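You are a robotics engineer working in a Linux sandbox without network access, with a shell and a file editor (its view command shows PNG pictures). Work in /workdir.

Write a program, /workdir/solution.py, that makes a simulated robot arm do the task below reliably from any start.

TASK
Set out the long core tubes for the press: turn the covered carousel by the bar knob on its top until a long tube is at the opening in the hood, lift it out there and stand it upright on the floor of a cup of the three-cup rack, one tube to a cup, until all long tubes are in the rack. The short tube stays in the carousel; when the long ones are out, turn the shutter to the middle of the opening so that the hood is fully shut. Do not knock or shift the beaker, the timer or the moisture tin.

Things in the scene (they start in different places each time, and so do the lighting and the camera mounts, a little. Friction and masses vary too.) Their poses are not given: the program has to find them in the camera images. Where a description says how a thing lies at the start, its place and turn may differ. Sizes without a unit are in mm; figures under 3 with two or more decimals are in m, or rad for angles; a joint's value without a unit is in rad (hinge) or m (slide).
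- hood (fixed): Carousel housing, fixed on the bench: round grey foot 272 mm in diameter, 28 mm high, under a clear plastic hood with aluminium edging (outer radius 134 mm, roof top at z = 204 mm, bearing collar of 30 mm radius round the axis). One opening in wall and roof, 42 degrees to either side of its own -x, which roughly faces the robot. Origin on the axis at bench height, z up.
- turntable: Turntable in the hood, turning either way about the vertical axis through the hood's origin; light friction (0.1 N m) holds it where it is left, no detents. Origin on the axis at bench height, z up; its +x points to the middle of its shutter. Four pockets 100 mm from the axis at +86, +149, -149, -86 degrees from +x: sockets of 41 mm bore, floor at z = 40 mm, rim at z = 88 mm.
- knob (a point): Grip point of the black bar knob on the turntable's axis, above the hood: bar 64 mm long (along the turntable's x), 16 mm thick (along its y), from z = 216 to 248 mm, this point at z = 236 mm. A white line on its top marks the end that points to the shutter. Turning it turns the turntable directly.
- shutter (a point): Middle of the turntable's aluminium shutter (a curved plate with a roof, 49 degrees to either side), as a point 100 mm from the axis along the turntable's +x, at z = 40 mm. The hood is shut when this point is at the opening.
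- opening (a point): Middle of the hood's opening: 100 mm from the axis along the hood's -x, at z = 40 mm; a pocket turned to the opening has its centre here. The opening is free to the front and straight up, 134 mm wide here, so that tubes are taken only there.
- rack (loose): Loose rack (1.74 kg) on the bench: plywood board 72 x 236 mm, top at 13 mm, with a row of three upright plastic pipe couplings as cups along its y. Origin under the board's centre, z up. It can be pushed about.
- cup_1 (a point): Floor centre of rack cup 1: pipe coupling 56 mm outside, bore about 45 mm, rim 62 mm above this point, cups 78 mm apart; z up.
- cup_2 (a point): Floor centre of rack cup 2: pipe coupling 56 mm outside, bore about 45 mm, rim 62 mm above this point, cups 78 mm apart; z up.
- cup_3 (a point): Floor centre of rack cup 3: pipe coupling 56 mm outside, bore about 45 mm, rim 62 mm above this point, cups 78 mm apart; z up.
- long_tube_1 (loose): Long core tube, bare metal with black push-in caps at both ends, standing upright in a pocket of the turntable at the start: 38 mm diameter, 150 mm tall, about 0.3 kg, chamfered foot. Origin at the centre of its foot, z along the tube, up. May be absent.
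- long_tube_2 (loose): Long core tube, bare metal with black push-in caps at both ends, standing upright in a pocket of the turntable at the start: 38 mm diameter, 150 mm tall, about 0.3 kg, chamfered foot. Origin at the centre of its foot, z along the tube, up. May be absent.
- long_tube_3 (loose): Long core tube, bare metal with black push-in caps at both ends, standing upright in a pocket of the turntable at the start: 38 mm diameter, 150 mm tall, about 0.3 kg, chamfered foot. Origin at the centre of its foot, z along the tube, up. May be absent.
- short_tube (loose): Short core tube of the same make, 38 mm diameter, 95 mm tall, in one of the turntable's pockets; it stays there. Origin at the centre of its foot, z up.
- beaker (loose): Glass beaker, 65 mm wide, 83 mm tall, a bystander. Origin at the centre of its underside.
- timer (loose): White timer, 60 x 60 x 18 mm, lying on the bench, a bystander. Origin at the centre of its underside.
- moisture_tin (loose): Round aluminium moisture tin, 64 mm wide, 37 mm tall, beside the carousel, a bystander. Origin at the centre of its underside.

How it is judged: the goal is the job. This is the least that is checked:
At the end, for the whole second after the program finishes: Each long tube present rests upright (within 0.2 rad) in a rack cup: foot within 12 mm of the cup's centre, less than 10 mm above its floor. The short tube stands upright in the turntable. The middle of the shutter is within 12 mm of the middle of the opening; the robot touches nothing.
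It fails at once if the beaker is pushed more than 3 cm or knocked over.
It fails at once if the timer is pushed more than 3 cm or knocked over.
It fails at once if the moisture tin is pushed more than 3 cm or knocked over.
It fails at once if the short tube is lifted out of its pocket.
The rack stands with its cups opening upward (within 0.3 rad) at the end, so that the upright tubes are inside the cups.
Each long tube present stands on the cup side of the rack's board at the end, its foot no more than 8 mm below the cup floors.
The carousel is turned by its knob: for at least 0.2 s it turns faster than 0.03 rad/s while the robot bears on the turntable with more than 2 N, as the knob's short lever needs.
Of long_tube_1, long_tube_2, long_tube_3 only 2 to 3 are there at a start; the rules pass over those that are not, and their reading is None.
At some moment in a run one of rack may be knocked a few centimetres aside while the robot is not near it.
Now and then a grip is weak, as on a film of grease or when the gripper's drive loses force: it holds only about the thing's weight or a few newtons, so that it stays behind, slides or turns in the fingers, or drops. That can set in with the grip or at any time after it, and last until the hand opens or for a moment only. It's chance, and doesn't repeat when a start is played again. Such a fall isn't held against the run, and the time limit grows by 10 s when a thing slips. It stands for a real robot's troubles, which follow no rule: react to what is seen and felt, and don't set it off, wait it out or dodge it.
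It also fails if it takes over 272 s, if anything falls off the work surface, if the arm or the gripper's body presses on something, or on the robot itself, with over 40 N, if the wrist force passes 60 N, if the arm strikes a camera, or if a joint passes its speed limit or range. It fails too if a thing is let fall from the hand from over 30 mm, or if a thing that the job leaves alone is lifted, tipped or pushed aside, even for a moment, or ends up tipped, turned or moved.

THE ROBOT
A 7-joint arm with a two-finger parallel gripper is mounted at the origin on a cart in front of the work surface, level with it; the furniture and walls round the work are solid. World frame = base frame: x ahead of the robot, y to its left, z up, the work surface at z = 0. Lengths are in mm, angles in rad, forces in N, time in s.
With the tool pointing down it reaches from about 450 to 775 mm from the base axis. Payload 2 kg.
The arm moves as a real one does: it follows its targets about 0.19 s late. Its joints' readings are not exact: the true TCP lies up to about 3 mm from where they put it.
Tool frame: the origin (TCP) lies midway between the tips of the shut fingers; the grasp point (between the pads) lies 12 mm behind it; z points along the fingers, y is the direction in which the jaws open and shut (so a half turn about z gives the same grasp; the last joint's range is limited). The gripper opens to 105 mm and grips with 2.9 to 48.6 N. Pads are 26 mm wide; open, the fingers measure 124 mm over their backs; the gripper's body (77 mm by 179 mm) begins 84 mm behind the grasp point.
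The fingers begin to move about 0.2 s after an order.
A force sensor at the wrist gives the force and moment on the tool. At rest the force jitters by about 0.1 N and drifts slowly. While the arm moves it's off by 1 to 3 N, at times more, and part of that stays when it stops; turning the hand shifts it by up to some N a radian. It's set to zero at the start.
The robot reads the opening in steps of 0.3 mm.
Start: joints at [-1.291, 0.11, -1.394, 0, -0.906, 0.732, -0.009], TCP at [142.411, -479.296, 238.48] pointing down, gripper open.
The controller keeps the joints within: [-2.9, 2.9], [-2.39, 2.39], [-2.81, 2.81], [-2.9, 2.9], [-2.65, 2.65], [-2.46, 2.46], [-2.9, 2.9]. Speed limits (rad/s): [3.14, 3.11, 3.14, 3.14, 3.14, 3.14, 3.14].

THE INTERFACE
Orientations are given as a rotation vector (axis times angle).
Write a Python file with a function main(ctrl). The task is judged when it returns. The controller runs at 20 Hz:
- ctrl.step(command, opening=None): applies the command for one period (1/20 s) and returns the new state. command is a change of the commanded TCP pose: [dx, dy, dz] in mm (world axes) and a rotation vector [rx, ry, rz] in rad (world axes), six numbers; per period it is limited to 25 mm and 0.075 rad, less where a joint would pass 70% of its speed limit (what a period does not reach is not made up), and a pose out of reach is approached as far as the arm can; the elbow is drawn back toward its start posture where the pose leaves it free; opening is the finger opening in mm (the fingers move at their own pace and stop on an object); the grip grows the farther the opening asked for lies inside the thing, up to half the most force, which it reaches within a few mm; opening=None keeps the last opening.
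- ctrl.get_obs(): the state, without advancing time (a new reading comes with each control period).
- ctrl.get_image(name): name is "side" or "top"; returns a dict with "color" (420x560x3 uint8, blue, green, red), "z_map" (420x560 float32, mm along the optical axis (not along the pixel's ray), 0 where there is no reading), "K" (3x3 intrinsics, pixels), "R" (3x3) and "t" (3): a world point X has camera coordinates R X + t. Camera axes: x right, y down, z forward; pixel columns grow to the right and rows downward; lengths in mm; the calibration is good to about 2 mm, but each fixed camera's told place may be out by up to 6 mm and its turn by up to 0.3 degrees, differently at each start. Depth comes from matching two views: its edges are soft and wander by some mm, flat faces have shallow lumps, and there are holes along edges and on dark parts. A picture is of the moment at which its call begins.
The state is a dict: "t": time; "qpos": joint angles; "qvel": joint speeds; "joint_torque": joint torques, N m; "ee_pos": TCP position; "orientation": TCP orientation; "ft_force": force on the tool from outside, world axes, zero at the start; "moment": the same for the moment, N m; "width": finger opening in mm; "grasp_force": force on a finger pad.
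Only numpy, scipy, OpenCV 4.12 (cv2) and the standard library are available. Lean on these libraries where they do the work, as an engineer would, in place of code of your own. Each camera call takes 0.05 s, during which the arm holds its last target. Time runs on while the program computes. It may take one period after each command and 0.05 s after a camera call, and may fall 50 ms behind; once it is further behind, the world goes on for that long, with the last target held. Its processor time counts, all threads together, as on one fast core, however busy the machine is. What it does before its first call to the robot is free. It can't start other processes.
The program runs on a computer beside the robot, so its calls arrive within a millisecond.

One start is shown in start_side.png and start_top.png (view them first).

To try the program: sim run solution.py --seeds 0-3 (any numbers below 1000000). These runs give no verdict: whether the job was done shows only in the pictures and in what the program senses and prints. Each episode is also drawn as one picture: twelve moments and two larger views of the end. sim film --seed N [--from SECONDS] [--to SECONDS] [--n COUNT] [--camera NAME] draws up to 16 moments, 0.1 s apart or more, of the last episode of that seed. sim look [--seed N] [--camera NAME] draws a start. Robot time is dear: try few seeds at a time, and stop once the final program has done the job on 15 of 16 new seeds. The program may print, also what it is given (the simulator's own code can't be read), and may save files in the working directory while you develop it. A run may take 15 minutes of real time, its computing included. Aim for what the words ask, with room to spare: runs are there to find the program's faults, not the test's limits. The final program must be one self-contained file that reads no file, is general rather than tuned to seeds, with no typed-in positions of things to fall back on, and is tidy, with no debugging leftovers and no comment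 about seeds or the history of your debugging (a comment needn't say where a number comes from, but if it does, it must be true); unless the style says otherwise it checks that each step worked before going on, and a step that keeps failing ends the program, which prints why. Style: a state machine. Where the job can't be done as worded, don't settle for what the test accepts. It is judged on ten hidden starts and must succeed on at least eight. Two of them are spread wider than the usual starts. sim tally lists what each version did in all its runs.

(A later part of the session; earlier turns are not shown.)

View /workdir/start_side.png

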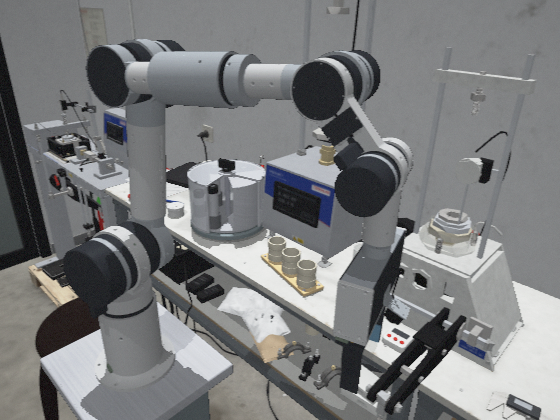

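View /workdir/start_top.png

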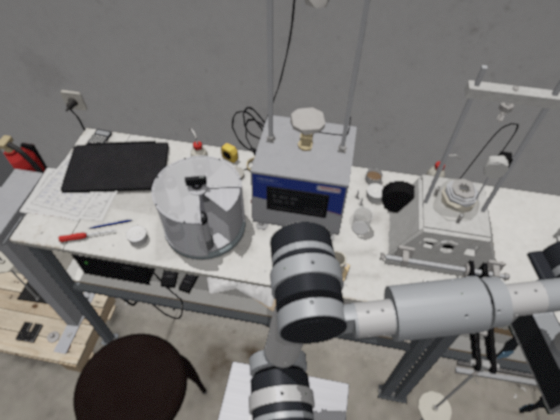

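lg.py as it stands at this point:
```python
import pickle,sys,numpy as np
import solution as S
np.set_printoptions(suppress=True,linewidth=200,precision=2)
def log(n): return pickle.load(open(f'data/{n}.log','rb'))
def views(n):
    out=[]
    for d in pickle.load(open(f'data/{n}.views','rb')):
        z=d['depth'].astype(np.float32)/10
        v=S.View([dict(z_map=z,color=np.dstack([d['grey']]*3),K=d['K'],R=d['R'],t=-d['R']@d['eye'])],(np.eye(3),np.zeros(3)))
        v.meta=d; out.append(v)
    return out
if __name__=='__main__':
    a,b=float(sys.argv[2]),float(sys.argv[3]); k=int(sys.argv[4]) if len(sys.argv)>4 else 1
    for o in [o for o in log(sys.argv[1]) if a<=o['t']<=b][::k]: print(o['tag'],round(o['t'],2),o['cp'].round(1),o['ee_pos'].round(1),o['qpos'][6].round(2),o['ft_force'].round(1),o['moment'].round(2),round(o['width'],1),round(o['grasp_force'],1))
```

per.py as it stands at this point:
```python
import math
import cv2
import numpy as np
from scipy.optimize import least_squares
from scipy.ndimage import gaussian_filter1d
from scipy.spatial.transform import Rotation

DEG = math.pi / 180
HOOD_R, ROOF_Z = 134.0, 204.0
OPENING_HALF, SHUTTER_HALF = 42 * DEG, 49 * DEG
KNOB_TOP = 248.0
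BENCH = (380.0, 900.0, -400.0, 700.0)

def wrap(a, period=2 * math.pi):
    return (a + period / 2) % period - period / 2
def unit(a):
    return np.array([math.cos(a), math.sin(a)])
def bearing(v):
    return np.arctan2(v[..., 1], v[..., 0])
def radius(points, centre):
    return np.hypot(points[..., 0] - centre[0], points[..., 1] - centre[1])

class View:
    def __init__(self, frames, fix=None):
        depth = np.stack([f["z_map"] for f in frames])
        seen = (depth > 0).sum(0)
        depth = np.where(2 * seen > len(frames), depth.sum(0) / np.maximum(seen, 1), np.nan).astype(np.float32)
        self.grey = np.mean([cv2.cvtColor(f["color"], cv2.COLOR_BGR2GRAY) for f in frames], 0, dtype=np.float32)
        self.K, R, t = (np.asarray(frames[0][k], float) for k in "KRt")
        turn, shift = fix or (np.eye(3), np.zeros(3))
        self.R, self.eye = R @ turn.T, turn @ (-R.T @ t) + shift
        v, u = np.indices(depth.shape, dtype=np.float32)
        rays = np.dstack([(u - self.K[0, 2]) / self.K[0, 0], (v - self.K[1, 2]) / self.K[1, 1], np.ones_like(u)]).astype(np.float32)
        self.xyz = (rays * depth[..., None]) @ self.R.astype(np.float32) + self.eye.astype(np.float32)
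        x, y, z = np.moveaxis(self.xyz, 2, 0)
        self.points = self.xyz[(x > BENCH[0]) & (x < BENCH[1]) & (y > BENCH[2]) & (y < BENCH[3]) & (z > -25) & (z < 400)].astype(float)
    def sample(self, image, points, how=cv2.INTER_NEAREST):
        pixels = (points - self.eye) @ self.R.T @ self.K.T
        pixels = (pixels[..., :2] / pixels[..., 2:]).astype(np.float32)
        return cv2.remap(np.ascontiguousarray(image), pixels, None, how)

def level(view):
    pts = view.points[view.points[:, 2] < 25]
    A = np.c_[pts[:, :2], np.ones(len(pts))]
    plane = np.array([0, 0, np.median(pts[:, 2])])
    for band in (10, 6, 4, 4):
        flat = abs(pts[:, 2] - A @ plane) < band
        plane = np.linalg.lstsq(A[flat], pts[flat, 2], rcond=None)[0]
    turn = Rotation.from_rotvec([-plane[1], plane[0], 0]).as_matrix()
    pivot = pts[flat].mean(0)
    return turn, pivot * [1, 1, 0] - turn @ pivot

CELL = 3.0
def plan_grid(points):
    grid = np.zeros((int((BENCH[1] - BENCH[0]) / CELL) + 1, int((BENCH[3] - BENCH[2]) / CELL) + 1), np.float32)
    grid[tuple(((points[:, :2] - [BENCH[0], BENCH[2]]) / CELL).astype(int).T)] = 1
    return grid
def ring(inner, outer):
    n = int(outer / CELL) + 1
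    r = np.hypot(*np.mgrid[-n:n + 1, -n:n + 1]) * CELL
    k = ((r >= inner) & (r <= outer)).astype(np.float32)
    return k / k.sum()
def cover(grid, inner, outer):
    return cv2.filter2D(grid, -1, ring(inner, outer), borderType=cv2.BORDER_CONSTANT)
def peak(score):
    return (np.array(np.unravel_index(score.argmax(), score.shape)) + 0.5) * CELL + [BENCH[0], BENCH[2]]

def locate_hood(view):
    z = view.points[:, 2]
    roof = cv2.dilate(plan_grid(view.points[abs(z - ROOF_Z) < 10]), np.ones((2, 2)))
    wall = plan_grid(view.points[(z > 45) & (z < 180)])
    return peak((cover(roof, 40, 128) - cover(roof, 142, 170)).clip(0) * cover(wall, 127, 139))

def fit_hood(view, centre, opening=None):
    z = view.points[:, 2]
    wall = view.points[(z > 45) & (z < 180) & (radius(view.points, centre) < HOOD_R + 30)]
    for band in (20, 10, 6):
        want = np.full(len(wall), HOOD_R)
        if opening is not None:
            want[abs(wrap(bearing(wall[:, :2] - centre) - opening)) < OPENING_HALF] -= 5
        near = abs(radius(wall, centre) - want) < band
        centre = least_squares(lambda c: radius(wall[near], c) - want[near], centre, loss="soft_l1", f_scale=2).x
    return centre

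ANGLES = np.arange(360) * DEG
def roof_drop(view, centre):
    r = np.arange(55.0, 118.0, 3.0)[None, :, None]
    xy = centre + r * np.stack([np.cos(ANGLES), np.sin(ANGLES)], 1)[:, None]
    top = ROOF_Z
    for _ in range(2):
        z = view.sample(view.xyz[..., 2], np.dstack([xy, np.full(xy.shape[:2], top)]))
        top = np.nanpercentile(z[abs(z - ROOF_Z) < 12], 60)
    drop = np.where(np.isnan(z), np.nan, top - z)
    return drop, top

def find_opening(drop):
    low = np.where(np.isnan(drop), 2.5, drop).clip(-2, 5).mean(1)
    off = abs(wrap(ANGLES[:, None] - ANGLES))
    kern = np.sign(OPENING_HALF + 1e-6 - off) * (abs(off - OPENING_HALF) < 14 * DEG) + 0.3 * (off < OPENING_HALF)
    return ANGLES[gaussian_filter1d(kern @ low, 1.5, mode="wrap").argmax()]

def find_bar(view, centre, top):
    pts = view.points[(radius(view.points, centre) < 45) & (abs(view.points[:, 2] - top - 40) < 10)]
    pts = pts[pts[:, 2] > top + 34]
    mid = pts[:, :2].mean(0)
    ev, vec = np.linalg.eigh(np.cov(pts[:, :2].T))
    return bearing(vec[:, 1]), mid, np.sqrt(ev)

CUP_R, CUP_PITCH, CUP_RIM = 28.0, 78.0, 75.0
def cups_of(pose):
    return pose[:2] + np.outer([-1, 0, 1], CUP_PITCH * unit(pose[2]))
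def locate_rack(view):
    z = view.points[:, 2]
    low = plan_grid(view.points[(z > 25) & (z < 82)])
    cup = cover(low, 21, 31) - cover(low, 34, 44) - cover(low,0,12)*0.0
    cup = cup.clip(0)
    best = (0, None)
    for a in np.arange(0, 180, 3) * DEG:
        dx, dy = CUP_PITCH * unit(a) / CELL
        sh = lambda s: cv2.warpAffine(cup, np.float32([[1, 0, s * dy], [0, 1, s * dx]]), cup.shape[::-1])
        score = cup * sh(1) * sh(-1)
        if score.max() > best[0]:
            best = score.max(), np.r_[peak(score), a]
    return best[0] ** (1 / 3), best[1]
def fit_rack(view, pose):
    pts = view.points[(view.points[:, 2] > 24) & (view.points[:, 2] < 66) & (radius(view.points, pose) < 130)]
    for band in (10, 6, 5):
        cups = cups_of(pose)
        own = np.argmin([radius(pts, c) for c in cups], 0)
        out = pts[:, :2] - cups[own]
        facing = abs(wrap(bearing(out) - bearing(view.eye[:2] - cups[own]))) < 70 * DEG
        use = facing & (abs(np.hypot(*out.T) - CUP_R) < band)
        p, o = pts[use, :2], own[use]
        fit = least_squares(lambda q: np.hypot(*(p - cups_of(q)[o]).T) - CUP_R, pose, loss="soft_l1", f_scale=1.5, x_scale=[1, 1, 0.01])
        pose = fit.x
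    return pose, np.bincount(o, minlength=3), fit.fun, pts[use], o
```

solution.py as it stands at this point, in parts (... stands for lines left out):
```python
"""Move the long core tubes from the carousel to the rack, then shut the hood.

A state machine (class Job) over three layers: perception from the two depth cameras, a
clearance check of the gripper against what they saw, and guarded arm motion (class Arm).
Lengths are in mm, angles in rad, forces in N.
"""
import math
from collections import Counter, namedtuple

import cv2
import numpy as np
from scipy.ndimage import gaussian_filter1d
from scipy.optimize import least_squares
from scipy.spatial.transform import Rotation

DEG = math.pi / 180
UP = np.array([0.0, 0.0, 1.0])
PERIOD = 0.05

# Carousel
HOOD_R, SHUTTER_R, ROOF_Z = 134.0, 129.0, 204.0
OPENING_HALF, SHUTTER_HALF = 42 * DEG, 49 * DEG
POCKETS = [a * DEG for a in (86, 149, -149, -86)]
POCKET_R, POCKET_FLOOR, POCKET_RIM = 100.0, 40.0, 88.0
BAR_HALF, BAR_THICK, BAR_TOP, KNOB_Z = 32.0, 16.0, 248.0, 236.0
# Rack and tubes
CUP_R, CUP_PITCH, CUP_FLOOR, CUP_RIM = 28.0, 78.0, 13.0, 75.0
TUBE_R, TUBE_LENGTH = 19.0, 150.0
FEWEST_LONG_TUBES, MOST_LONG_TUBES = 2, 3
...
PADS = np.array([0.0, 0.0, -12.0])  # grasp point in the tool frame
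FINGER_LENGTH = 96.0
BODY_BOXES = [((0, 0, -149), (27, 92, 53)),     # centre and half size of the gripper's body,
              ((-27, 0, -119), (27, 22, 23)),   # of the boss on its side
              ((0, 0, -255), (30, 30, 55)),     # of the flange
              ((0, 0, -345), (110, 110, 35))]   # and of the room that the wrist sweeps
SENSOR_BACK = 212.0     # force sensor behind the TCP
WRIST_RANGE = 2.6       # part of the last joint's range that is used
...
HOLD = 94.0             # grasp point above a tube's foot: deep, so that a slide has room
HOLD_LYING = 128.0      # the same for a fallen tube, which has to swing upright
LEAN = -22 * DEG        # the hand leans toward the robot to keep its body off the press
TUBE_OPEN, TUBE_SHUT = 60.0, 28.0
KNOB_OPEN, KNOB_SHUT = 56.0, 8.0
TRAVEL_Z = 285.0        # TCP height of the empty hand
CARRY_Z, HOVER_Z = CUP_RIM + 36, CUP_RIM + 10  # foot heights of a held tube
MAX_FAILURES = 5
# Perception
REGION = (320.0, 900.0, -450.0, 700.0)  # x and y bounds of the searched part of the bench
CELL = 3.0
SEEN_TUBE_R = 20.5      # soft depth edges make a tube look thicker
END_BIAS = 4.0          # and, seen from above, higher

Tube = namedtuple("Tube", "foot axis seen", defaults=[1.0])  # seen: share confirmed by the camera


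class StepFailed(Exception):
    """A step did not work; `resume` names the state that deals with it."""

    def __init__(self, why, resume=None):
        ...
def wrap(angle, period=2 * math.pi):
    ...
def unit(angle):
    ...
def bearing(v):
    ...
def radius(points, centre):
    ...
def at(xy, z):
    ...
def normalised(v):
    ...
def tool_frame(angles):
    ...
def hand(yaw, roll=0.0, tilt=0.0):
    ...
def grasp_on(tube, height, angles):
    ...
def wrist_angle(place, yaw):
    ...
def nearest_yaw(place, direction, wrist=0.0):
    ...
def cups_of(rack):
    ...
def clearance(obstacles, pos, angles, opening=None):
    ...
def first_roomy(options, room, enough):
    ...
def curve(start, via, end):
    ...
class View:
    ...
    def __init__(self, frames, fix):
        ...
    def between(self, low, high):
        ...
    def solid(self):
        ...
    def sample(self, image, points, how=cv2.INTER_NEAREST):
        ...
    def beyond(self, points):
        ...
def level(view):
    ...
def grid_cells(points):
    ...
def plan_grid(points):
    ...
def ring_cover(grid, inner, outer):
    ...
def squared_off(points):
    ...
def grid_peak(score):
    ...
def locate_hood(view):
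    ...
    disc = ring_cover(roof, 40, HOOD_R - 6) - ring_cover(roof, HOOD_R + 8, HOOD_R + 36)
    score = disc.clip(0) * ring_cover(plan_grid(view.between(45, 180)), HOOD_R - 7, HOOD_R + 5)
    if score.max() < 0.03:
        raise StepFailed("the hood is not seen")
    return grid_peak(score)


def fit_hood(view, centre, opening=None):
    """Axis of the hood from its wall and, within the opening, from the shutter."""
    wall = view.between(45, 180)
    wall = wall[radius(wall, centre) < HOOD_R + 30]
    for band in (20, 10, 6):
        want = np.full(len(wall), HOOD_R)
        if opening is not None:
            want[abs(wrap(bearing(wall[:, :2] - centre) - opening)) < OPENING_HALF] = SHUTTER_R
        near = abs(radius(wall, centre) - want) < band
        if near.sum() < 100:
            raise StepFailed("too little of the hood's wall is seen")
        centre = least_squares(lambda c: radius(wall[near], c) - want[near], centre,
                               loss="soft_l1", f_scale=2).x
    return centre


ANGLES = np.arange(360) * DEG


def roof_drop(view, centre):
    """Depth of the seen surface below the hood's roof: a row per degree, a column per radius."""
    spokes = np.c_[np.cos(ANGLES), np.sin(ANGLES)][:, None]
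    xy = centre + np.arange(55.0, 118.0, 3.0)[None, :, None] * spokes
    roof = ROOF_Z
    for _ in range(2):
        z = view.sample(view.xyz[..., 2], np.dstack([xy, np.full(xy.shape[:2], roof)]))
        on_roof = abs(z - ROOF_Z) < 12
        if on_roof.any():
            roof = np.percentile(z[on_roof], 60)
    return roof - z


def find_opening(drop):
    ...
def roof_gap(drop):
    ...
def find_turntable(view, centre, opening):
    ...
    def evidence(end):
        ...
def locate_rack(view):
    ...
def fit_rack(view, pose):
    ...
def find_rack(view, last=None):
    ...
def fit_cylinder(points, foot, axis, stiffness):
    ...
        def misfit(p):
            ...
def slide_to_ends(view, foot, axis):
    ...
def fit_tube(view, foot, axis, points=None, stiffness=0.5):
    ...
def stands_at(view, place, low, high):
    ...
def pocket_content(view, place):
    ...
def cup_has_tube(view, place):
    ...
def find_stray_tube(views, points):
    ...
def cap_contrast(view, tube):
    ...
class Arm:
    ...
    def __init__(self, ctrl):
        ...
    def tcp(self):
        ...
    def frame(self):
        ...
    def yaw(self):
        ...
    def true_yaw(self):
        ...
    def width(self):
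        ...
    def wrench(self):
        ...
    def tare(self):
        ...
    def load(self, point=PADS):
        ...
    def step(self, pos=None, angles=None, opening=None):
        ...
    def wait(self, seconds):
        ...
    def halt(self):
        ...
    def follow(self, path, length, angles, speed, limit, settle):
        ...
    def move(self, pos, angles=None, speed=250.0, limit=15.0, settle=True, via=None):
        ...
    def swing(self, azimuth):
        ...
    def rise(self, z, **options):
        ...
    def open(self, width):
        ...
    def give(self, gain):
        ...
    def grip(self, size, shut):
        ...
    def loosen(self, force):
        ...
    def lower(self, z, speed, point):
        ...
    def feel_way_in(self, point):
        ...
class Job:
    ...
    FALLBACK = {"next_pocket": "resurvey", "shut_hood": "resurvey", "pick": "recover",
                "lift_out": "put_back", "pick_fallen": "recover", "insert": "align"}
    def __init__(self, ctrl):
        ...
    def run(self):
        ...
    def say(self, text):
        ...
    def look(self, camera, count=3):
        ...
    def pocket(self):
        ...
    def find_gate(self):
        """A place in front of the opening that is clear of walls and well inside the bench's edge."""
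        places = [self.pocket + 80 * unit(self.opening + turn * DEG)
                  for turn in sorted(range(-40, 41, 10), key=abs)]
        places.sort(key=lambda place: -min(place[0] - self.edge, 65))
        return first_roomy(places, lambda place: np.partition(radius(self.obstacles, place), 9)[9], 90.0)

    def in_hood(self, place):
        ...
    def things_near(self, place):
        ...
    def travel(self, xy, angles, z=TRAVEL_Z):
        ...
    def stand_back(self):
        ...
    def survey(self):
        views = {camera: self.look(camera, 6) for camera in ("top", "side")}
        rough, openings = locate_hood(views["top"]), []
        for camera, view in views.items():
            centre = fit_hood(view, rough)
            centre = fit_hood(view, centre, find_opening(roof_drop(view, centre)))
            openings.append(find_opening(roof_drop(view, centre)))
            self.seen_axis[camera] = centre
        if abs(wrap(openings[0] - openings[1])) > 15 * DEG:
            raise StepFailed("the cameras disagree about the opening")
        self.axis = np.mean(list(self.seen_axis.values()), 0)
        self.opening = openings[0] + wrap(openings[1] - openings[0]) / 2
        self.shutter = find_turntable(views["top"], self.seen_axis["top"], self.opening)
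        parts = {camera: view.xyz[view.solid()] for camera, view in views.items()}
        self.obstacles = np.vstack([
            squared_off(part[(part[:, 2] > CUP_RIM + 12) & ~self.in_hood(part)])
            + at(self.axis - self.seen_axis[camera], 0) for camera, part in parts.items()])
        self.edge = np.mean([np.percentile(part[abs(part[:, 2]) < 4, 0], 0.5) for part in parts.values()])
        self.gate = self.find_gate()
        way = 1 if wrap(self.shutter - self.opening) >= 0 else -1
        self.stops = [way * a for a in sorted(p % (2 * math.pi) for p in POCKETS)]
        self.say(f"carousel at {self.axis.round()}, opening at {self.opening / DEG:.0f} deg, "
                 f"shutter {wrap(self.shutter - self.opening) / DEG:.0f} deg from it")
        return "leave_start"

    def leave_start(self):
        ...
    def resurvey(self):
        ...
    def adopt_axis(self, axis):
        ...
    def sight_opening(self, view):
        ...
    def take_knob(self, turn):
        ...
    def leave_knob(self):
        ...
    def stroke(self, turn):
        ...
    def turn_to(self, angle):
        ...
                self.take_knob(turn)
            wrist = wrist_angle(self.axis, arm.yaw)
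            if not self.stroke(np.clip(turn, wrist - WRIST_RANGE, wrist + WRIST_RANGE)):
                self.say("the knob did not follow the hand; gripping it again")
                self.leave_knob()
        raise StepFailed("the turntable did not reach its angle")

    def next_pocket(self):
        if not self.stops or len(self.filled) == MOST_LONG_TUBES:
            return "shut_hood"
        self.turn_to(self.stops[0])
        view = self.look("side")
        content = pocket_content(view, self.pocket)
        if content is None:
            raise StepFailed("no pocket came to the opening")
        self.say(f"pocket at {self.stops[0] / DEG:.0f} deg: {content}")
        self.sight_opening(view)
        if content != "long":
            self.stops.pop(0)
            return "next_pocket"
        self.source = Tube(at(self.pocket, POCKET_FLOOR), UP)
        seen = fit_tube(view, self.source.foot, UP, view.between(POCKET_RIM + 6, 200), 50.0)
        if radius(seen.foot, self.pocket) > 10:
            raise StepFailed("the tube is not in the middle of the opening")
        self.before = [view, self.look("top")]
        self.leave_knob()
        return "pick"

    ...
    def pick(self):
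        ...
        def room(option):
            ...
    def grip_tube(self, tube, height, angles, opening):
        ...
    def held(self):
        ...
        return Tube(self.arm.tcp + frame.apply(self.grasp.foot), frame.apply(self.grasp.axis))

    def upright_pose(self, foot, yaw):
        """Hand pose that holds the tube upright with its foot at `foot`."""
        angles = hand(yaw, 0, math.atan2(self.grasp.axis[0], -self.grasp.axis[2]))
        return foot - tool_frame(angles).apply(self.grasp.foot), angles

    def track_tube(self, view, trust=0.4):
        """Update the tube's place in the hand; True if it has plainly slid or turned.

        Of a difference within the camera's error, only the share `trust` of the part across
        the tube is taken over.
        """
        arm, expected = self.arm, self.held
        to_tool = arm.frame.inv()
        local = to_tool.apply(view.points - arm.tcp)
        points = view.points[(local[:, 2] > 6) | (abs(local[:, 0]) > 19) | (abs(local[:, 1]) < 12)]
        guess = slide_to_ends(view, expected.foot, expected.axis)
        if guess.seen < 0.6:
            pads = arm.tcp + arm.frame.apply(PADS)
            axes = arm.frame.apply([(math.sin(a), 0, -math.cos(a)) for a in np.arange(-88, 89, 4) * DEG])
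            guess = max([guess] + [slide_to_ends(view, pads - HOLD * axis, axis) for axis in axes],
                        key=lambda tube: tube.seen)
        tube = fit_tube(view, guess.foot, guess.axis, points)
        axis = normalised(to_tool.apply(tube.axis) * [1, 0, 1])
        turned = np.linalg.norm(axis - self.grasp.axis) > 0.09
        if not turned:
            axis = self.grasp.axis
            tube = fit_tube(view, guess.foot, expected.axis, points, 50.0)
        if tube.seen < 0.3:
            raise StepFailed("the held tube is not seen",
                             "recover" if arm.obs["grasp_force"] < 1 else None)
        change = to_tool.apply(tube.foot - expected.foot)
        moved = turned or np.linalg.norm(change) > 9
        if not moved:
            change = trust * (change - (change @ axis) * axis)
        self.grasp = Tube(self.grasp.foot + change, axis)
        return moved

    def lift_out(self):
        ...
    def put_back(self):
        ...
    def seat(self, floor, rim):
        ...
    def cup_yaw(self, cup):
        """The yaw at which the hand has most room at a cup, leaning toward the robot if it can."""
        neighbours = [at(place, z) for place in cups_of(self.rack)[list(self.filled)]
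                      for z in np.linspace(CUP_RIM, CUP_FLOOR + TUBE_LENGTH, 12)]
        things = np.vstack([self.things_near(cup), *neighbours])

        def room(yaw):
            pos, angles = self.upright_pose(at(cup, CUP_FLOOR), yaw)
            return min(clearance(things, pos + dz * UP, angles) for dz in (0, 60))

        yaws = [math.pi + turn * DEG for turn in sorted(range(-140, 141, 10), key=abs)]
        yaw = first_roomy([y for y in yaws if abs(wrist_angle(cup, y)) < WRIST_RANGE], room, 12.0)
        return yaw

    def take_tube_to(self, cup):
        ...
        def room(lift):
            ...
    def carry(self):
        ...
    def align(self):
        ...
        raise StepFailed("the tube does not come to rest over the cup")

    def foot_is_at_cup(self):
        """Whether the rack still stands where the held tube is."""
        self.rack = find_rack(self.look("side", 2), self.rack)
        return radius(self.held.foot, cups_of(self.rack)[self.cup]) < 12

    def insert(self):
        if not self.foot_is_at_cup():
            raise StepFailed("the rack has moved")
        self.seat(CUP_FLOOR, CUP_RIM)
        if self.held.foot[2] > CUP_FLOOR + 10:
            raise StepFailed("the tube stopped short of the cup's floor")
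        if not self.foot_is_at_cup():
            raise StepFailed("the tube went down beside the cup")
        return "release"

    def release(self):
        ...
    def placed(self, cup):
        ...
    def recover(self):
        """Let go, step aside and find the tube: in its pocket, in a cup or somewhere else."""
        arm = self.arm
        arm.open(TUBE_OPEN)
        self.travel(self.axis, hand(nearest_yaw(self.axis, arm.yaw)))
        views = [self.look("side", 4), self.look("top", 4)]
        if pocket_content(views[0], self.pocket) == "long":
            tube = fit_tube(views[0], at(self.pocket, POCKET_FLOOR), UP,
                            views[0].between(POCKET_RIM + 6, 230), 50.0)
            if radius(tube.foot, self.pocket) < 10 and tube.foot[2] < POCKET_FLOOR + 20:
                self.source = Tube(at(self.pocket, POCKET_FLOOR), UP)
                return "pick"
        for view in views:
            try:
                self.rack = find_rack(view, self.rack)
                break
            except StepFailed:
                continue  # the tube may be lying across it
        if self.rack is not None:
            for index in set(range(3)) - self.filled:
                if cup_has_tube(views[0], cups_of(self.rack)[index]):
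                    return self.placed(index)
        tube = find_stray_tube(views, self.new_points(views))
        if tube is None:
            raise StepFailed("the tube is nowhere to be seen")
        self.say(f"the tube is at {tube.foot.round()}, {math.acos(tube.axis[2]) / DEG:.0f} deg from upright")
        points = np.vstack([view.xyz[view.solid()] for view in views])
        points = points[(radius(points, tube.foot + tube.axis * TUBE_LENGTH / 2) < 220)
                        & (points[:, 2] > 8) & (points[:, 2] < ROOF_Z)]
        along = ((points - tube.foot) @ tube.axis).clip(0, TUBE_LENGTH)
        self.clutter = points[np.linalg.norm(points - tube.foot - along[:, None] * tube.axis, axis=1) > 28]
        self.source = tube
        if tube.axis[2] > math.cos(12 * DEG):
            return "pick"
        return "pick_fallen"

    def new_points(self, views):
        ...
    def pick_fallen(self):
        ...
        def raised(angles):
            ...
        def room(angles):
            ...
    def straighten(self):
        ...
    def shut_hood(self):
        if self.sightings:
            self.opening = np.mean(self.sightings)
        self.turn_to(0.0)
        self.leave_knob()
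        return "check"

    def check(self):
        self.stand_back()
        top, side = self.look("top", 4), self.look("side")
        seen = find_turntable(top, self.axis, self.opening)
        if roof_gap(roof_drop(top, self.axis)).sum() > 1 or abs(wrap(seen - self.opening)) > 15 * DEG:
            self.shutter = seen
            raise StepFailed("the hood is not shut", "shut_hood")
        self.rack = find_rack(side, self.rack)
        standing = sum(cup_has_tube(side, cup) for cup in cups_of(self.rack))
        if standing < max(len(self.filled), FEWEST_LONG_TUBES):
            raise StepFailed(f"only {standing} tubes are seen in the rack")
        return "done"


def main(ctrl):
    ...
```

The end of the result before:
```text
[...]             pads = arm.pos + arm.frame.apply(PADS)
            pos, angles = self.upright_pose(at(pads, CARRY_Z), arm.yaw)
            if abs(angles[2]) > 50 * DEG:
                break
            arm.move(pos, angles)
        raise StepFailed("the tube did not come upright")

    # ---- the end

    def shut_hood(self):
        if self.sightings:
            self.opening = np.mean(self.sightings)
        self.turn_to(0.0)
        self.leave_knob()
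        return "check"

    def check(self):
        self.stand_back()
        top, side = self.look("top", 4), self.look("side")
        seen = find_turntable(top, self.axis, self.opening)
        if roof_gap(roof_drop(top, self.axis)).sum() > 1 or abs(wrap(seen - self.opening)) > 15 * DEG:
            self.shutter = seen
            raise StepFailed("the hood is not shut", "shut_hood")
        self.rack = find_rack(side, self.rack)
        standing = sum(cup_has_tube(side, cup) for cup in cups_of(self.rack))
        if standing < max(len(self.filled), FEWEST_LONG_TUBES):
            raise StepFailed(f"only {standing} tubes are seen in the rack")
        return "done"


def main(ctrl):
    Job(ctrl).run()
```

```bash
cd /workdir; cat > t13.py <<'E'
from lg import *
from solution import *
def fit2(view,centre,opening=None):
    pts=view.points[(radius(view.points,centre)<HOOD_R+30)&(view.points[:,2]<180)]
    z=pts[:,2]; foot=(z>7)&(z<22)
    for band in (20,10,6):
        wall=z>45
        if opening is not None: wall&=abs(wrap(bearing(pts[:,:2]-centre)-opening))>OPENING_HALF+4*DEG
        want=np.where(foot,136.,HOOD_R)
        near=(foot|wall)&(abs(radius(pts,centre)-want)<band)
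        centre=least_squares(lambda c:radius(pts[near],c)-want[near],centre,loss='soft_l1',f_scale=2).x
    return centre
for n,ax,op in(('r64b0',(578.3,408.3),-120),('r30b0',(579.1,379.2),-107),('rc4ba',(579.4,366.4),-118),('re680',None,-119),('r6378',None,-115),('rdcf3',(574.9,408.9),-125),('r140f',(564,420),-109),('r01e1',(572.9,414.2),-121)):
    V=views(n); op*=DEG
    for cam in('side','top'):
        W=[v for v in V[2:] if v.meta['cam']==cam and v.meta['tag'] in('release','check')]
        c=np.array(ax) if ax else fit_hood(W[-1],locate_hood(W[-1]),op)
        print(n,cam,'old',*[(fit_hood(v,fit_hood(v,c+3),op)-c).round(1) for v in W],' new',*[(fit2(v,fit2(v,c+3),op)-c).round(1) for v in W])
    W=[v for v in V if v.meta['cam']=='top' and v.meta['tag']=='release']
    print('   locate open',[locate_hood(v)-c for v in W], 'turntable',[round(wrap(find_turntable(v,c,op)-op)/DEG) for v in W])
E
python3 t13.py
```

```text
r64b0 side old [ -0.9 -11.7] [-1.  -4.5] [ 0.1 -0.3]  new [ -1.  -12.2] [-0.7 -4.9] [0.7 0.1]
r64b0 top old [-0.1 -1.5] [-0.5 -2.1] [-0.3 -0.1]  new [-0.1 -2.7] [-0.4 -2.5] [-0.1 -2.4]
   locate open [array([1.2, 4.2]), array([-1.8, 13.2])] turntable [150, 87]
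r30b0 side old [-0.1 -4.2] [-1.3  0.6] [-0.7 -0.6]  new [-0.3 -3.4] [-0.6 -1.1] [-0.4 -0.8]
r30b0 top old [ 0.3 -0. ] [-0.6  2.3] [-0.   0.2]  new [ 0.4 -1.6] [-0.3 -0.5] [-0.  -2.1]
   locate open [array([-2.6,  0.3]), array([-2.6,  6.3])] turntable [-149, -87]
rc4ba side old [-0.3 -6.8] [ -0.1 -13.2] [-0.1 -0.5]  new [-0.2 -7.4] [ -0.1 -12.7] [ 0.2 -1.2]
rc4ba top old [0.3 1.5] [0.  3.5] [ 0.1 -0.2]  new [0.1 0.3] [-0.1  1.8] [0.1 0.4]
   locate open [array([0.1, 7.1]), array([0.1, 7.1])] turntable [87, 147]
re680 side old [-0.8 -2.8] [  0.6 -13.4] [  0.5 -13.7] [-0. -0.]  new [ 0.2 -7.5] [  0.5 -12.6] [  0.4 -13. ] [ 0.9 -1.3]
re680 top old [-0.2  0.8] [-0.2  3. ] [0.6 0.6] [-0. -0.]  new [-0.3 -0.3] [-0.4  0.1] [ 0.3 -1. ] [-0.2 -0.8]
   locate open [array([-0.44,  5.48]), array([-0.44,  5.48]), array([-0.44,  5.48])] turntable [86, 146, -154]
r6378 side old [ 0.2 -1.8] [  0.1 -13.2] [ 0.3 -6.9] [-0.  0.]  new [ 0.6 -5.4] [  0.3 -12.8] [ 0.2 -4.7] [0.3 0.4]
r6378 top old [-0.   1.8] [-0.2  2. ] [0.  0.7] [0. 0.]  new [-0.1 -0.3] [-0.3 -0.3] [-0.1 -1. ] [-0.1 -1.1]
   locate open [array([0.68, 6.33]), array([0.68, 3.33]), array([0.68, 9.33])] turntable [-152, 147, 90]
rdcf3 side old [-0.8 -1.5] [-0.7 -2. ] [-1.3 -8.2] [-0.8 -0.3]  new [-0.5 -1.2] [-0.6 -2.5] [-1.1 -7.8] [0.  0.2]
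rdcf3 top old [0.4 0.1] [ 0.5 -0.4] [-0.  -0.3]  new [ 0.1 -1.7] [ 0.4 -1.9] [ 0. -2.]
   locate open [array([1.6, 6.6]), array([1.6, 6.6])] turntable [84, -86]
r140f side old [-0.1 -3. ] [  1.1 -11.7] [ 0.2 -3.6] [-0.  -0.3]  new [ 0.8 -5.5] [  0.9 -10.4] [ 0.4 -2.6] [ 0.5 -1.4]
r140f top old [-0.  -1.4] [-0.1  0.2] [-0.2  1.6] [-0.1 -0.1]  new [-0.1 -2.3] [ 0. -1.] [-0.  -0.7] [-0.1 -1.7]
   locate open [array([0.5, 7.5]), array([0.5, 7.5]), array([0.5, 4.5])] turntable [85, -151, -87]
r01e1 side old [ -2.  -11.4] [ -0.5 -12.9] [-1.6 -0.6]  new [ -2.6 -11.3] [ -0.5 -13.4] [-1.1 -0.3]
r01e1 top old [-0.2  1.7] [-0.1  2.6] [-0.5 -0.9]  new [-0.4 -1.4] [-0.4 -1.3] [-0.5 -1.7]
   locate open [array([0.6, 4.3]), array([0.6, 7.3])] turntable [147, -153]
```

```bash
cd /workdir; cat > t14.py <<'E'
from lg import *
from solution import *
import cv2
ims=[]
for n,c in(('r64b0',(578.3,408.3)),('rc4ba',(579.4,366.4)),('r01e1',(572.9,414.2))):
  W=[v for v in views(n)[2:] if v.meta['cam']=='side' and v.meta['tag'] in('release','check')]
  for v in (W[-2],W[-1]):
    I=np.zeros((600,600,3),np.uint8); cv2.circle(I,(300,300),int(134*1.8),(90,90,90))
    s=v.solid()[v.inside]
    for p,k in zip(v.points,s):
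        if radius(p,c)<165 and (7<p[2]<22 or 45<p[2]<180): cv2.circle(I,(int(300-1.8*(p[1]-c[1])),int(300-1.8*(p[0]-c[0]))),1,(0,0,255) if not k else (255,255,0) if p[2]<30 else (0,255,0),-1)
    ims.append(I)
cv2.imwrite('pics/T.png',np.vstack([np.hstack(ims[0::2]),np.hstack(ims[1::2])]))
E
python3 t14.py
```

View /workdir/pics/T.png

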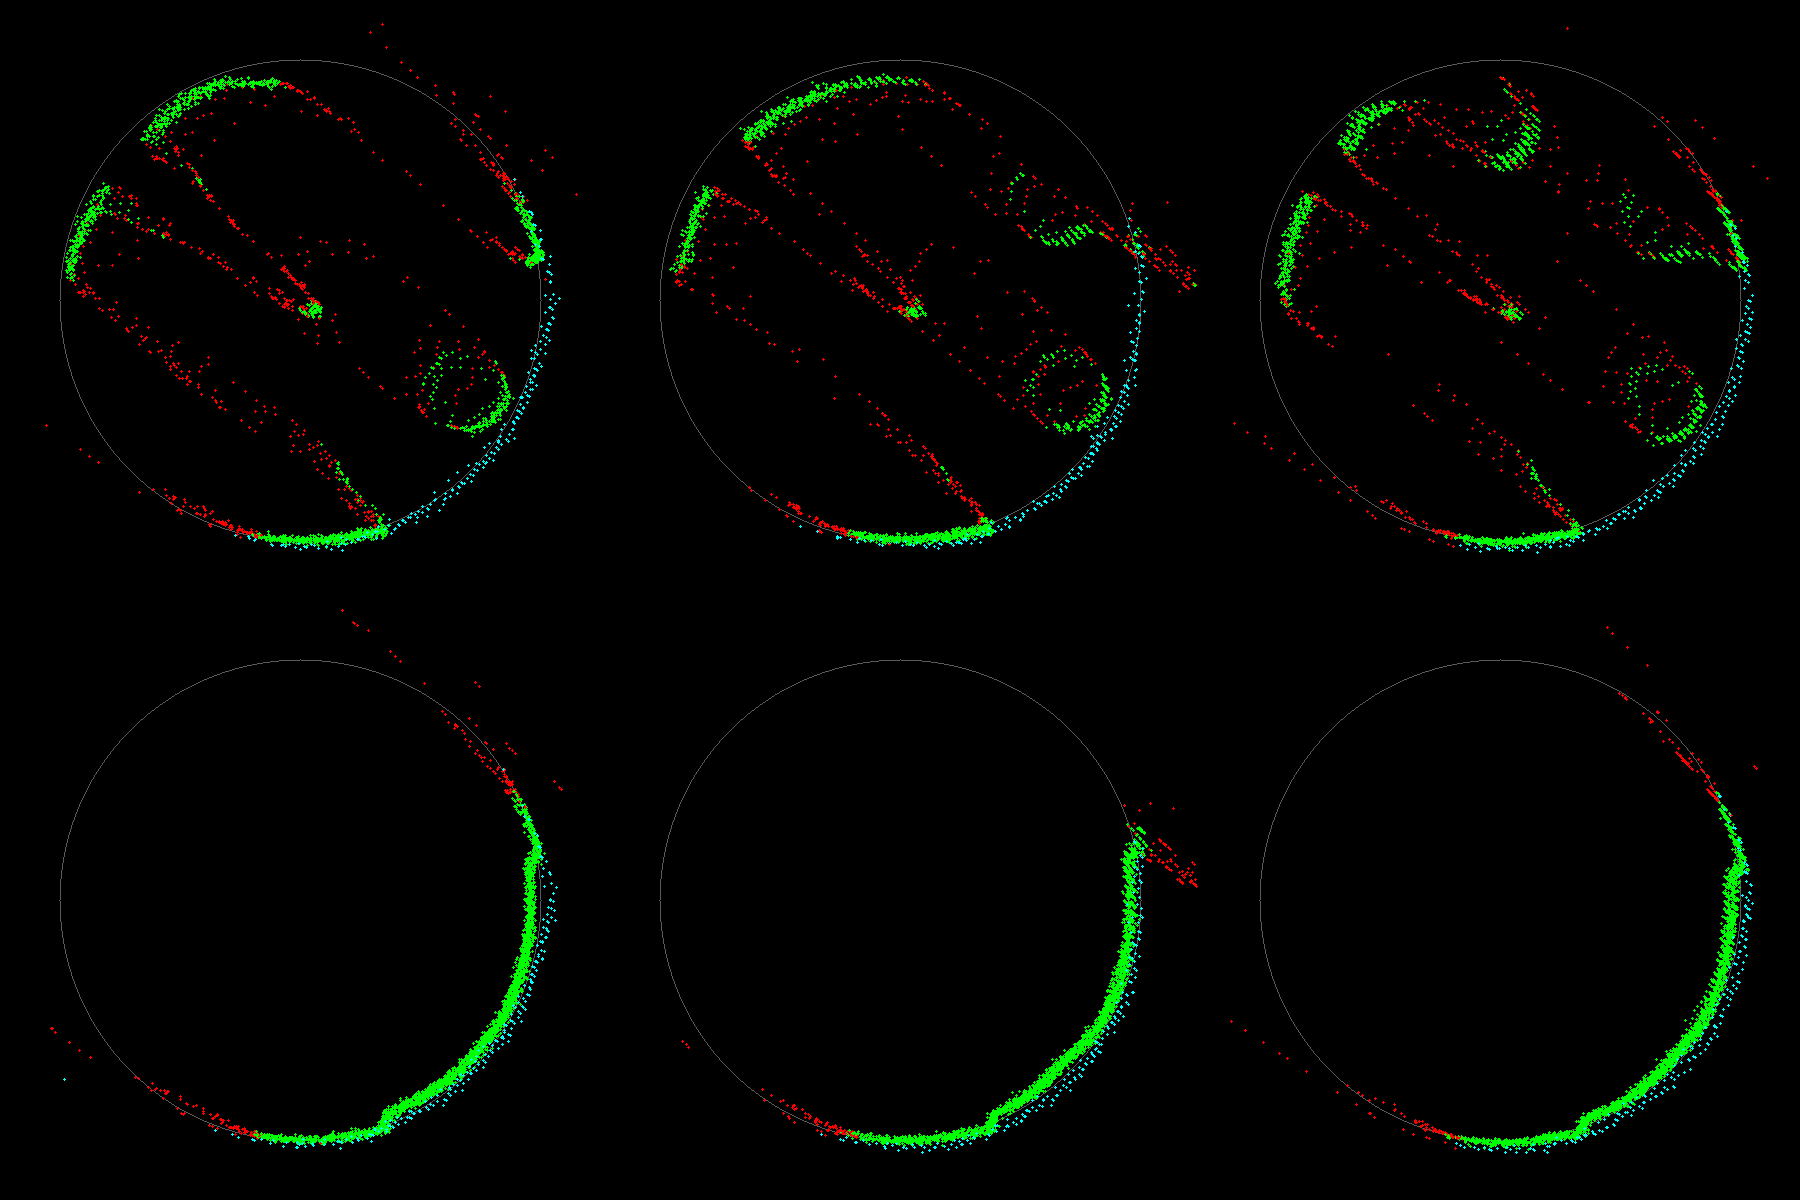

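```bash
cd /workdir; python3 - <<'E'
s=open('solution.py').read()
def rep(a,b):
    global s
    assert s.count(a)==1,a
    s=s.replace(a,b)
def cut(a,b,new):
    global s
    i=s.index(a); j=s.index(b,i)
    s=s[:i]+new+s[j:]
cut("def fit_hood","def roof_drop",'''def fit_hood(view, centre, opening=None):
    """Axis of the hood from the near side of its foot and of its wall beside the opening."""
    points = view.xyz[view.solid()].astype(float)
    points = points[(radius(points, centre) < HOOD_R + 30) & (points[:, 2] < 180)]
    foot = (points[:, 2] > 8) & (points[:, 2] < 22)
    want = np.where(foot, SEEN_FOOT_R, HOOD_R)
    for band in (20, 10, 6):
        side = bearing(points[:, :2] - centre)
        wall = points[:, 2] > 45
        if opening is not None:
            wall &= abs(wrap(side - opening)) > OPENING_HALF + 3 * DEG
        near = ((foot | wall) & (abs(radius(points, centre) - want) < band)
                & (abs(wrap(side - bearing(view.eye[:2] - centre))) < 80 * DEG))
        if near.sum() < 100:
            raise StepFailed("too little of the hood's wall is seen")
        centre = least_squares(lambda c: radius(points[near], c) - want[near], centre,
                               loss="soft_l1", f_scale=2).x
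    return centre


''')
rep("HOOD_R, SHUTTER_R, ROOF_Z = 134.0, 129.0, 204.0","HOOD_R, ROOF_Z = 134.0, 204.0")
rep("""SEEN_TUBE_R = 20.5      # soft depth edges make a tube look thicker
END_BIAS = 4.0          # and, seen from above, higher
""","""ANGLES = np.arange(360) * DEG
SEEN_FOOT_R = 137.0     # soft depth edges make the hood's foot look wider,
SEEN_TUBE_R = 20.5      # and a tube thicker
END_BIAS = 4.0          # and, seen from above, higher
""")
rep("CELL = 3.0\n","CELL = 3.0              # of the plan grids\n")
rep("        return first_roomy(places, lambda place: np.partition(radius(self.obstacles, place), 9)[9], 90.0)","        return first_roomy(places, lambda xy: np.partition(radius(self.obstacles, xy), 9)[9], 90.0)")
rep("        self.edge = np.mean([np.percentile(part[abs(part[:, 2]) < 4, 0], 0.5) for part in parts.values()])","        self.edge = np.mean([np.percentile(part[abs(part[:, 2]) < 4, 0], 0.5)\n                             for part in parts.values()])")
rep("            axes = arm.frame.apply([(math.sin(a), 0, -math.cos(a)) for a in np.arange(-88, 89, 4) * DEG])","            slants = np.arange(-88, 89, 4) * DEG\n            axes = arm.frame.apply([(math.sin(a), 0, -math.cos(a)) for a in slants])")
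rep('''        self.say(f"the tube is at {tube.foot.round()}, {math.acos(tube.axis[2]) / DEG:.0f} deg from upright")
''','''        slant = math.acos(min(tube.axis[2], 1.0))
        self.say(f"the tube is at {tube.foot.round()}, {slant / DEG:.0f} deg from upright")
''')
rep('''        self.clutter = points[np.linalg.norm(points - tube.foot - along[:, None] * tube.axis, axis=1) > 28]
        self.source = tube
        if tube.axis[2] > math.cos(12 * DEG):
            return "pick"
        return "pick_fallen"
''','''        off_tube = np.linalg.norm(points - tube.foot - along[:, None] * tube.axis, axis=1)
        self.source, self.clutter = tube, points[off_tube > TUBE_R + 9]
        return "pick" if slant < 12 * DEG else "pick_fallen"
''')
rep('''        yaw = first_roomy([y for y in yaws if abs(wrist_angle(cup, y)) < WRIST_RANGE], room, 12.0)
        return yaw
''','''        return first_roomy([y for y in yaws if abs(wrist_angle(cup, y)) < WRIST_RANGE], room, 12.0)
''')
rep("def track_tube(self, view, trust=0.4)","def track_tube(self, view, trust)")
rep('''Lengths are in mm, angles in rad, forces in N.
''','''Lengths are in mm, angles in rad, forces in N.

    survey -> leave_start -> next_pocket -> ... -> shut_hood -> check
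    next_pocket, at a long tube -> pick -> lift_out -> carry -> align -> insert -> release
    weak grip or lost tube -> (put_back) -> recover -> pick, or pick_fallen -> straighten -> carry
    trouble at the knob -> resurvey -> next_pocket
''')
rep("    def insert(self):\n",'    def insert(self):\n        """Stand the tube on the cup\'s floor; the rack is checked before and after."""\n')
rep("    def check(self):\n",'    def check(self):\n        """Look at the finished job from a distance."""\n')
rep("    def next_pocket(self):\n",'    def next_pocket(self):\n        """Turn the next pocket to the opening and see what it holds."""\n')
open('solution.py','w').write(s)
t=open('t13.py').read()
t=t[:t.index("def fit2")]+t[t.index("for n,ax"):t.index("    W=[v for v in V if v.meta['cam']=='top'")]
t=t.replace(",' new',*[(fit2(v,fit2(v,c+3),op)-c).round(1) for v in W]","").replace("('re680',None,-119),('r6378',None,-115),","").replace("c+3","c+7")
open('t13.py','w').write(t)
E
python3 t13.py; python3 - <<'E'
import glob,pickle
from solution import *
class C:
    def __init__(s,d): s.d=d; s.i=0
    def get_obs(s): return s.d['obs']
    def get_image(s,n): s.i+=1; return s.d[n][s.i%2]
for f in sorted(glob.glob('data/g*')):
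    j=Job(C(pickle.load(open(f,'rb')))); j.survey(); print('    ',(j.seen_axis['top']-j.seen_axis['side']).round(1),j.gate.round(),round(j.edge))
E
```

```text
r64b0 side old [-0.1  0.1] [ 0.2 -0.1] [0.7 0.3]
r64b0 top old [-0.  -2.2] [-0.4 -1.5] [-0.1 -1.6]
r30b0 side old [-0.3 -0.1] [-0.4  0. ] [-0.5  0. ]
r30b0 top old [ 0.4 -1.1] [-0.2 -0.2] [-0.1 -1.1]
rc4ba side old [-0.1 -0. ] [0.4 0.4] [-0.1  0.4]
rc4ba top old [0.2 2. ] [0.1 2.1] [0.1 1.9]
rdcf3 side old [0.5 0.4] [0.5 1.1] [-0.   1.2] [-0.   0.3]
rdcf3 top old [ 0.3 -0.9] [ 0.5 -1.2] [ 0.1 -1.2]
r140f side old [ 0.6 -1. ] [ 0.3 -0.5] [ 0.6 -0.9] [ 0.4 -1.2]
r140f top old [ 0.  -2.6] [ 0.1 -1.3] [ 0.2 -1.3] [-0.1 -1.1]
r01e1 side old [-0.8 -0.6] [-0.6 -0.5] [-0.9 -0.4]
r01e1 top old [-0.3 -0.2] [-0.2 -0.7] [-0.4 -0.3]
[   0.0 s] carousel at [572. 420.], opening at -106 deg, shutter 22 deg from it
     [-6.6 10.5] [509. 252.] 398
[   0.0 s] carousel at [576. 376.], opening at -128 deg, shutter 59 deg from it
     [ 8.8 -6.7] [465. 234.] 400
[   0.0 s] carousel at [569. 382.], opening at -123 deg, shutter -14 deg from it
     [ 7.2 -6.9] [471. 231.] 404
[   0.0 s] carousel at [562. 369.], opening at -113 deg, shutter 0 deg from it
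     [-1.5 -1.6] [492. 204.] 401
[   0.0 s] carousel at [580. 408.], opening at -119 deg, shutter -12 deg from it
     [ 7.4 -6.6] [492. 251.] 398
[   0.0 s] carousel at [583. 391.], opening at -123 deg, shutter -2 deg from it
     [ 2.5 -3.7] [485. 240.] 397
[   0.0 s] carousel at [575. 382.], opening at -120 deg, shutter 13 deg from it
     [-2.3 -1.6] [485. 226.] 400
[   0.0 s] carousel at [567. 416.], opening at -110 deg, shutter 16 deg from it
     [-0.3  3. ] [504. 248.] 399
[   0.0 s] carousel at [584. 380.], opening at -112 deg, shutter 72 deg from it
     [18.5 -7.5] [493. 228.] 401
[   0.0 s] carousel at [574. 420.], opening at -122 deg, shutter 61 deg from it
     [ 5.5 -3. ] [478. 269.] 398
[   0.0 s] carousel at [585. 375.], opening at -124 deg, shutter 63 deg from it
     [ 5.9 -9.2] [484. 226.] 398
[   0.0 s] carousel at [557. 392.], opening at -123 deg, shutter -10 deg from it
     [-6.8 -7.2] [471. 235.] 396
```

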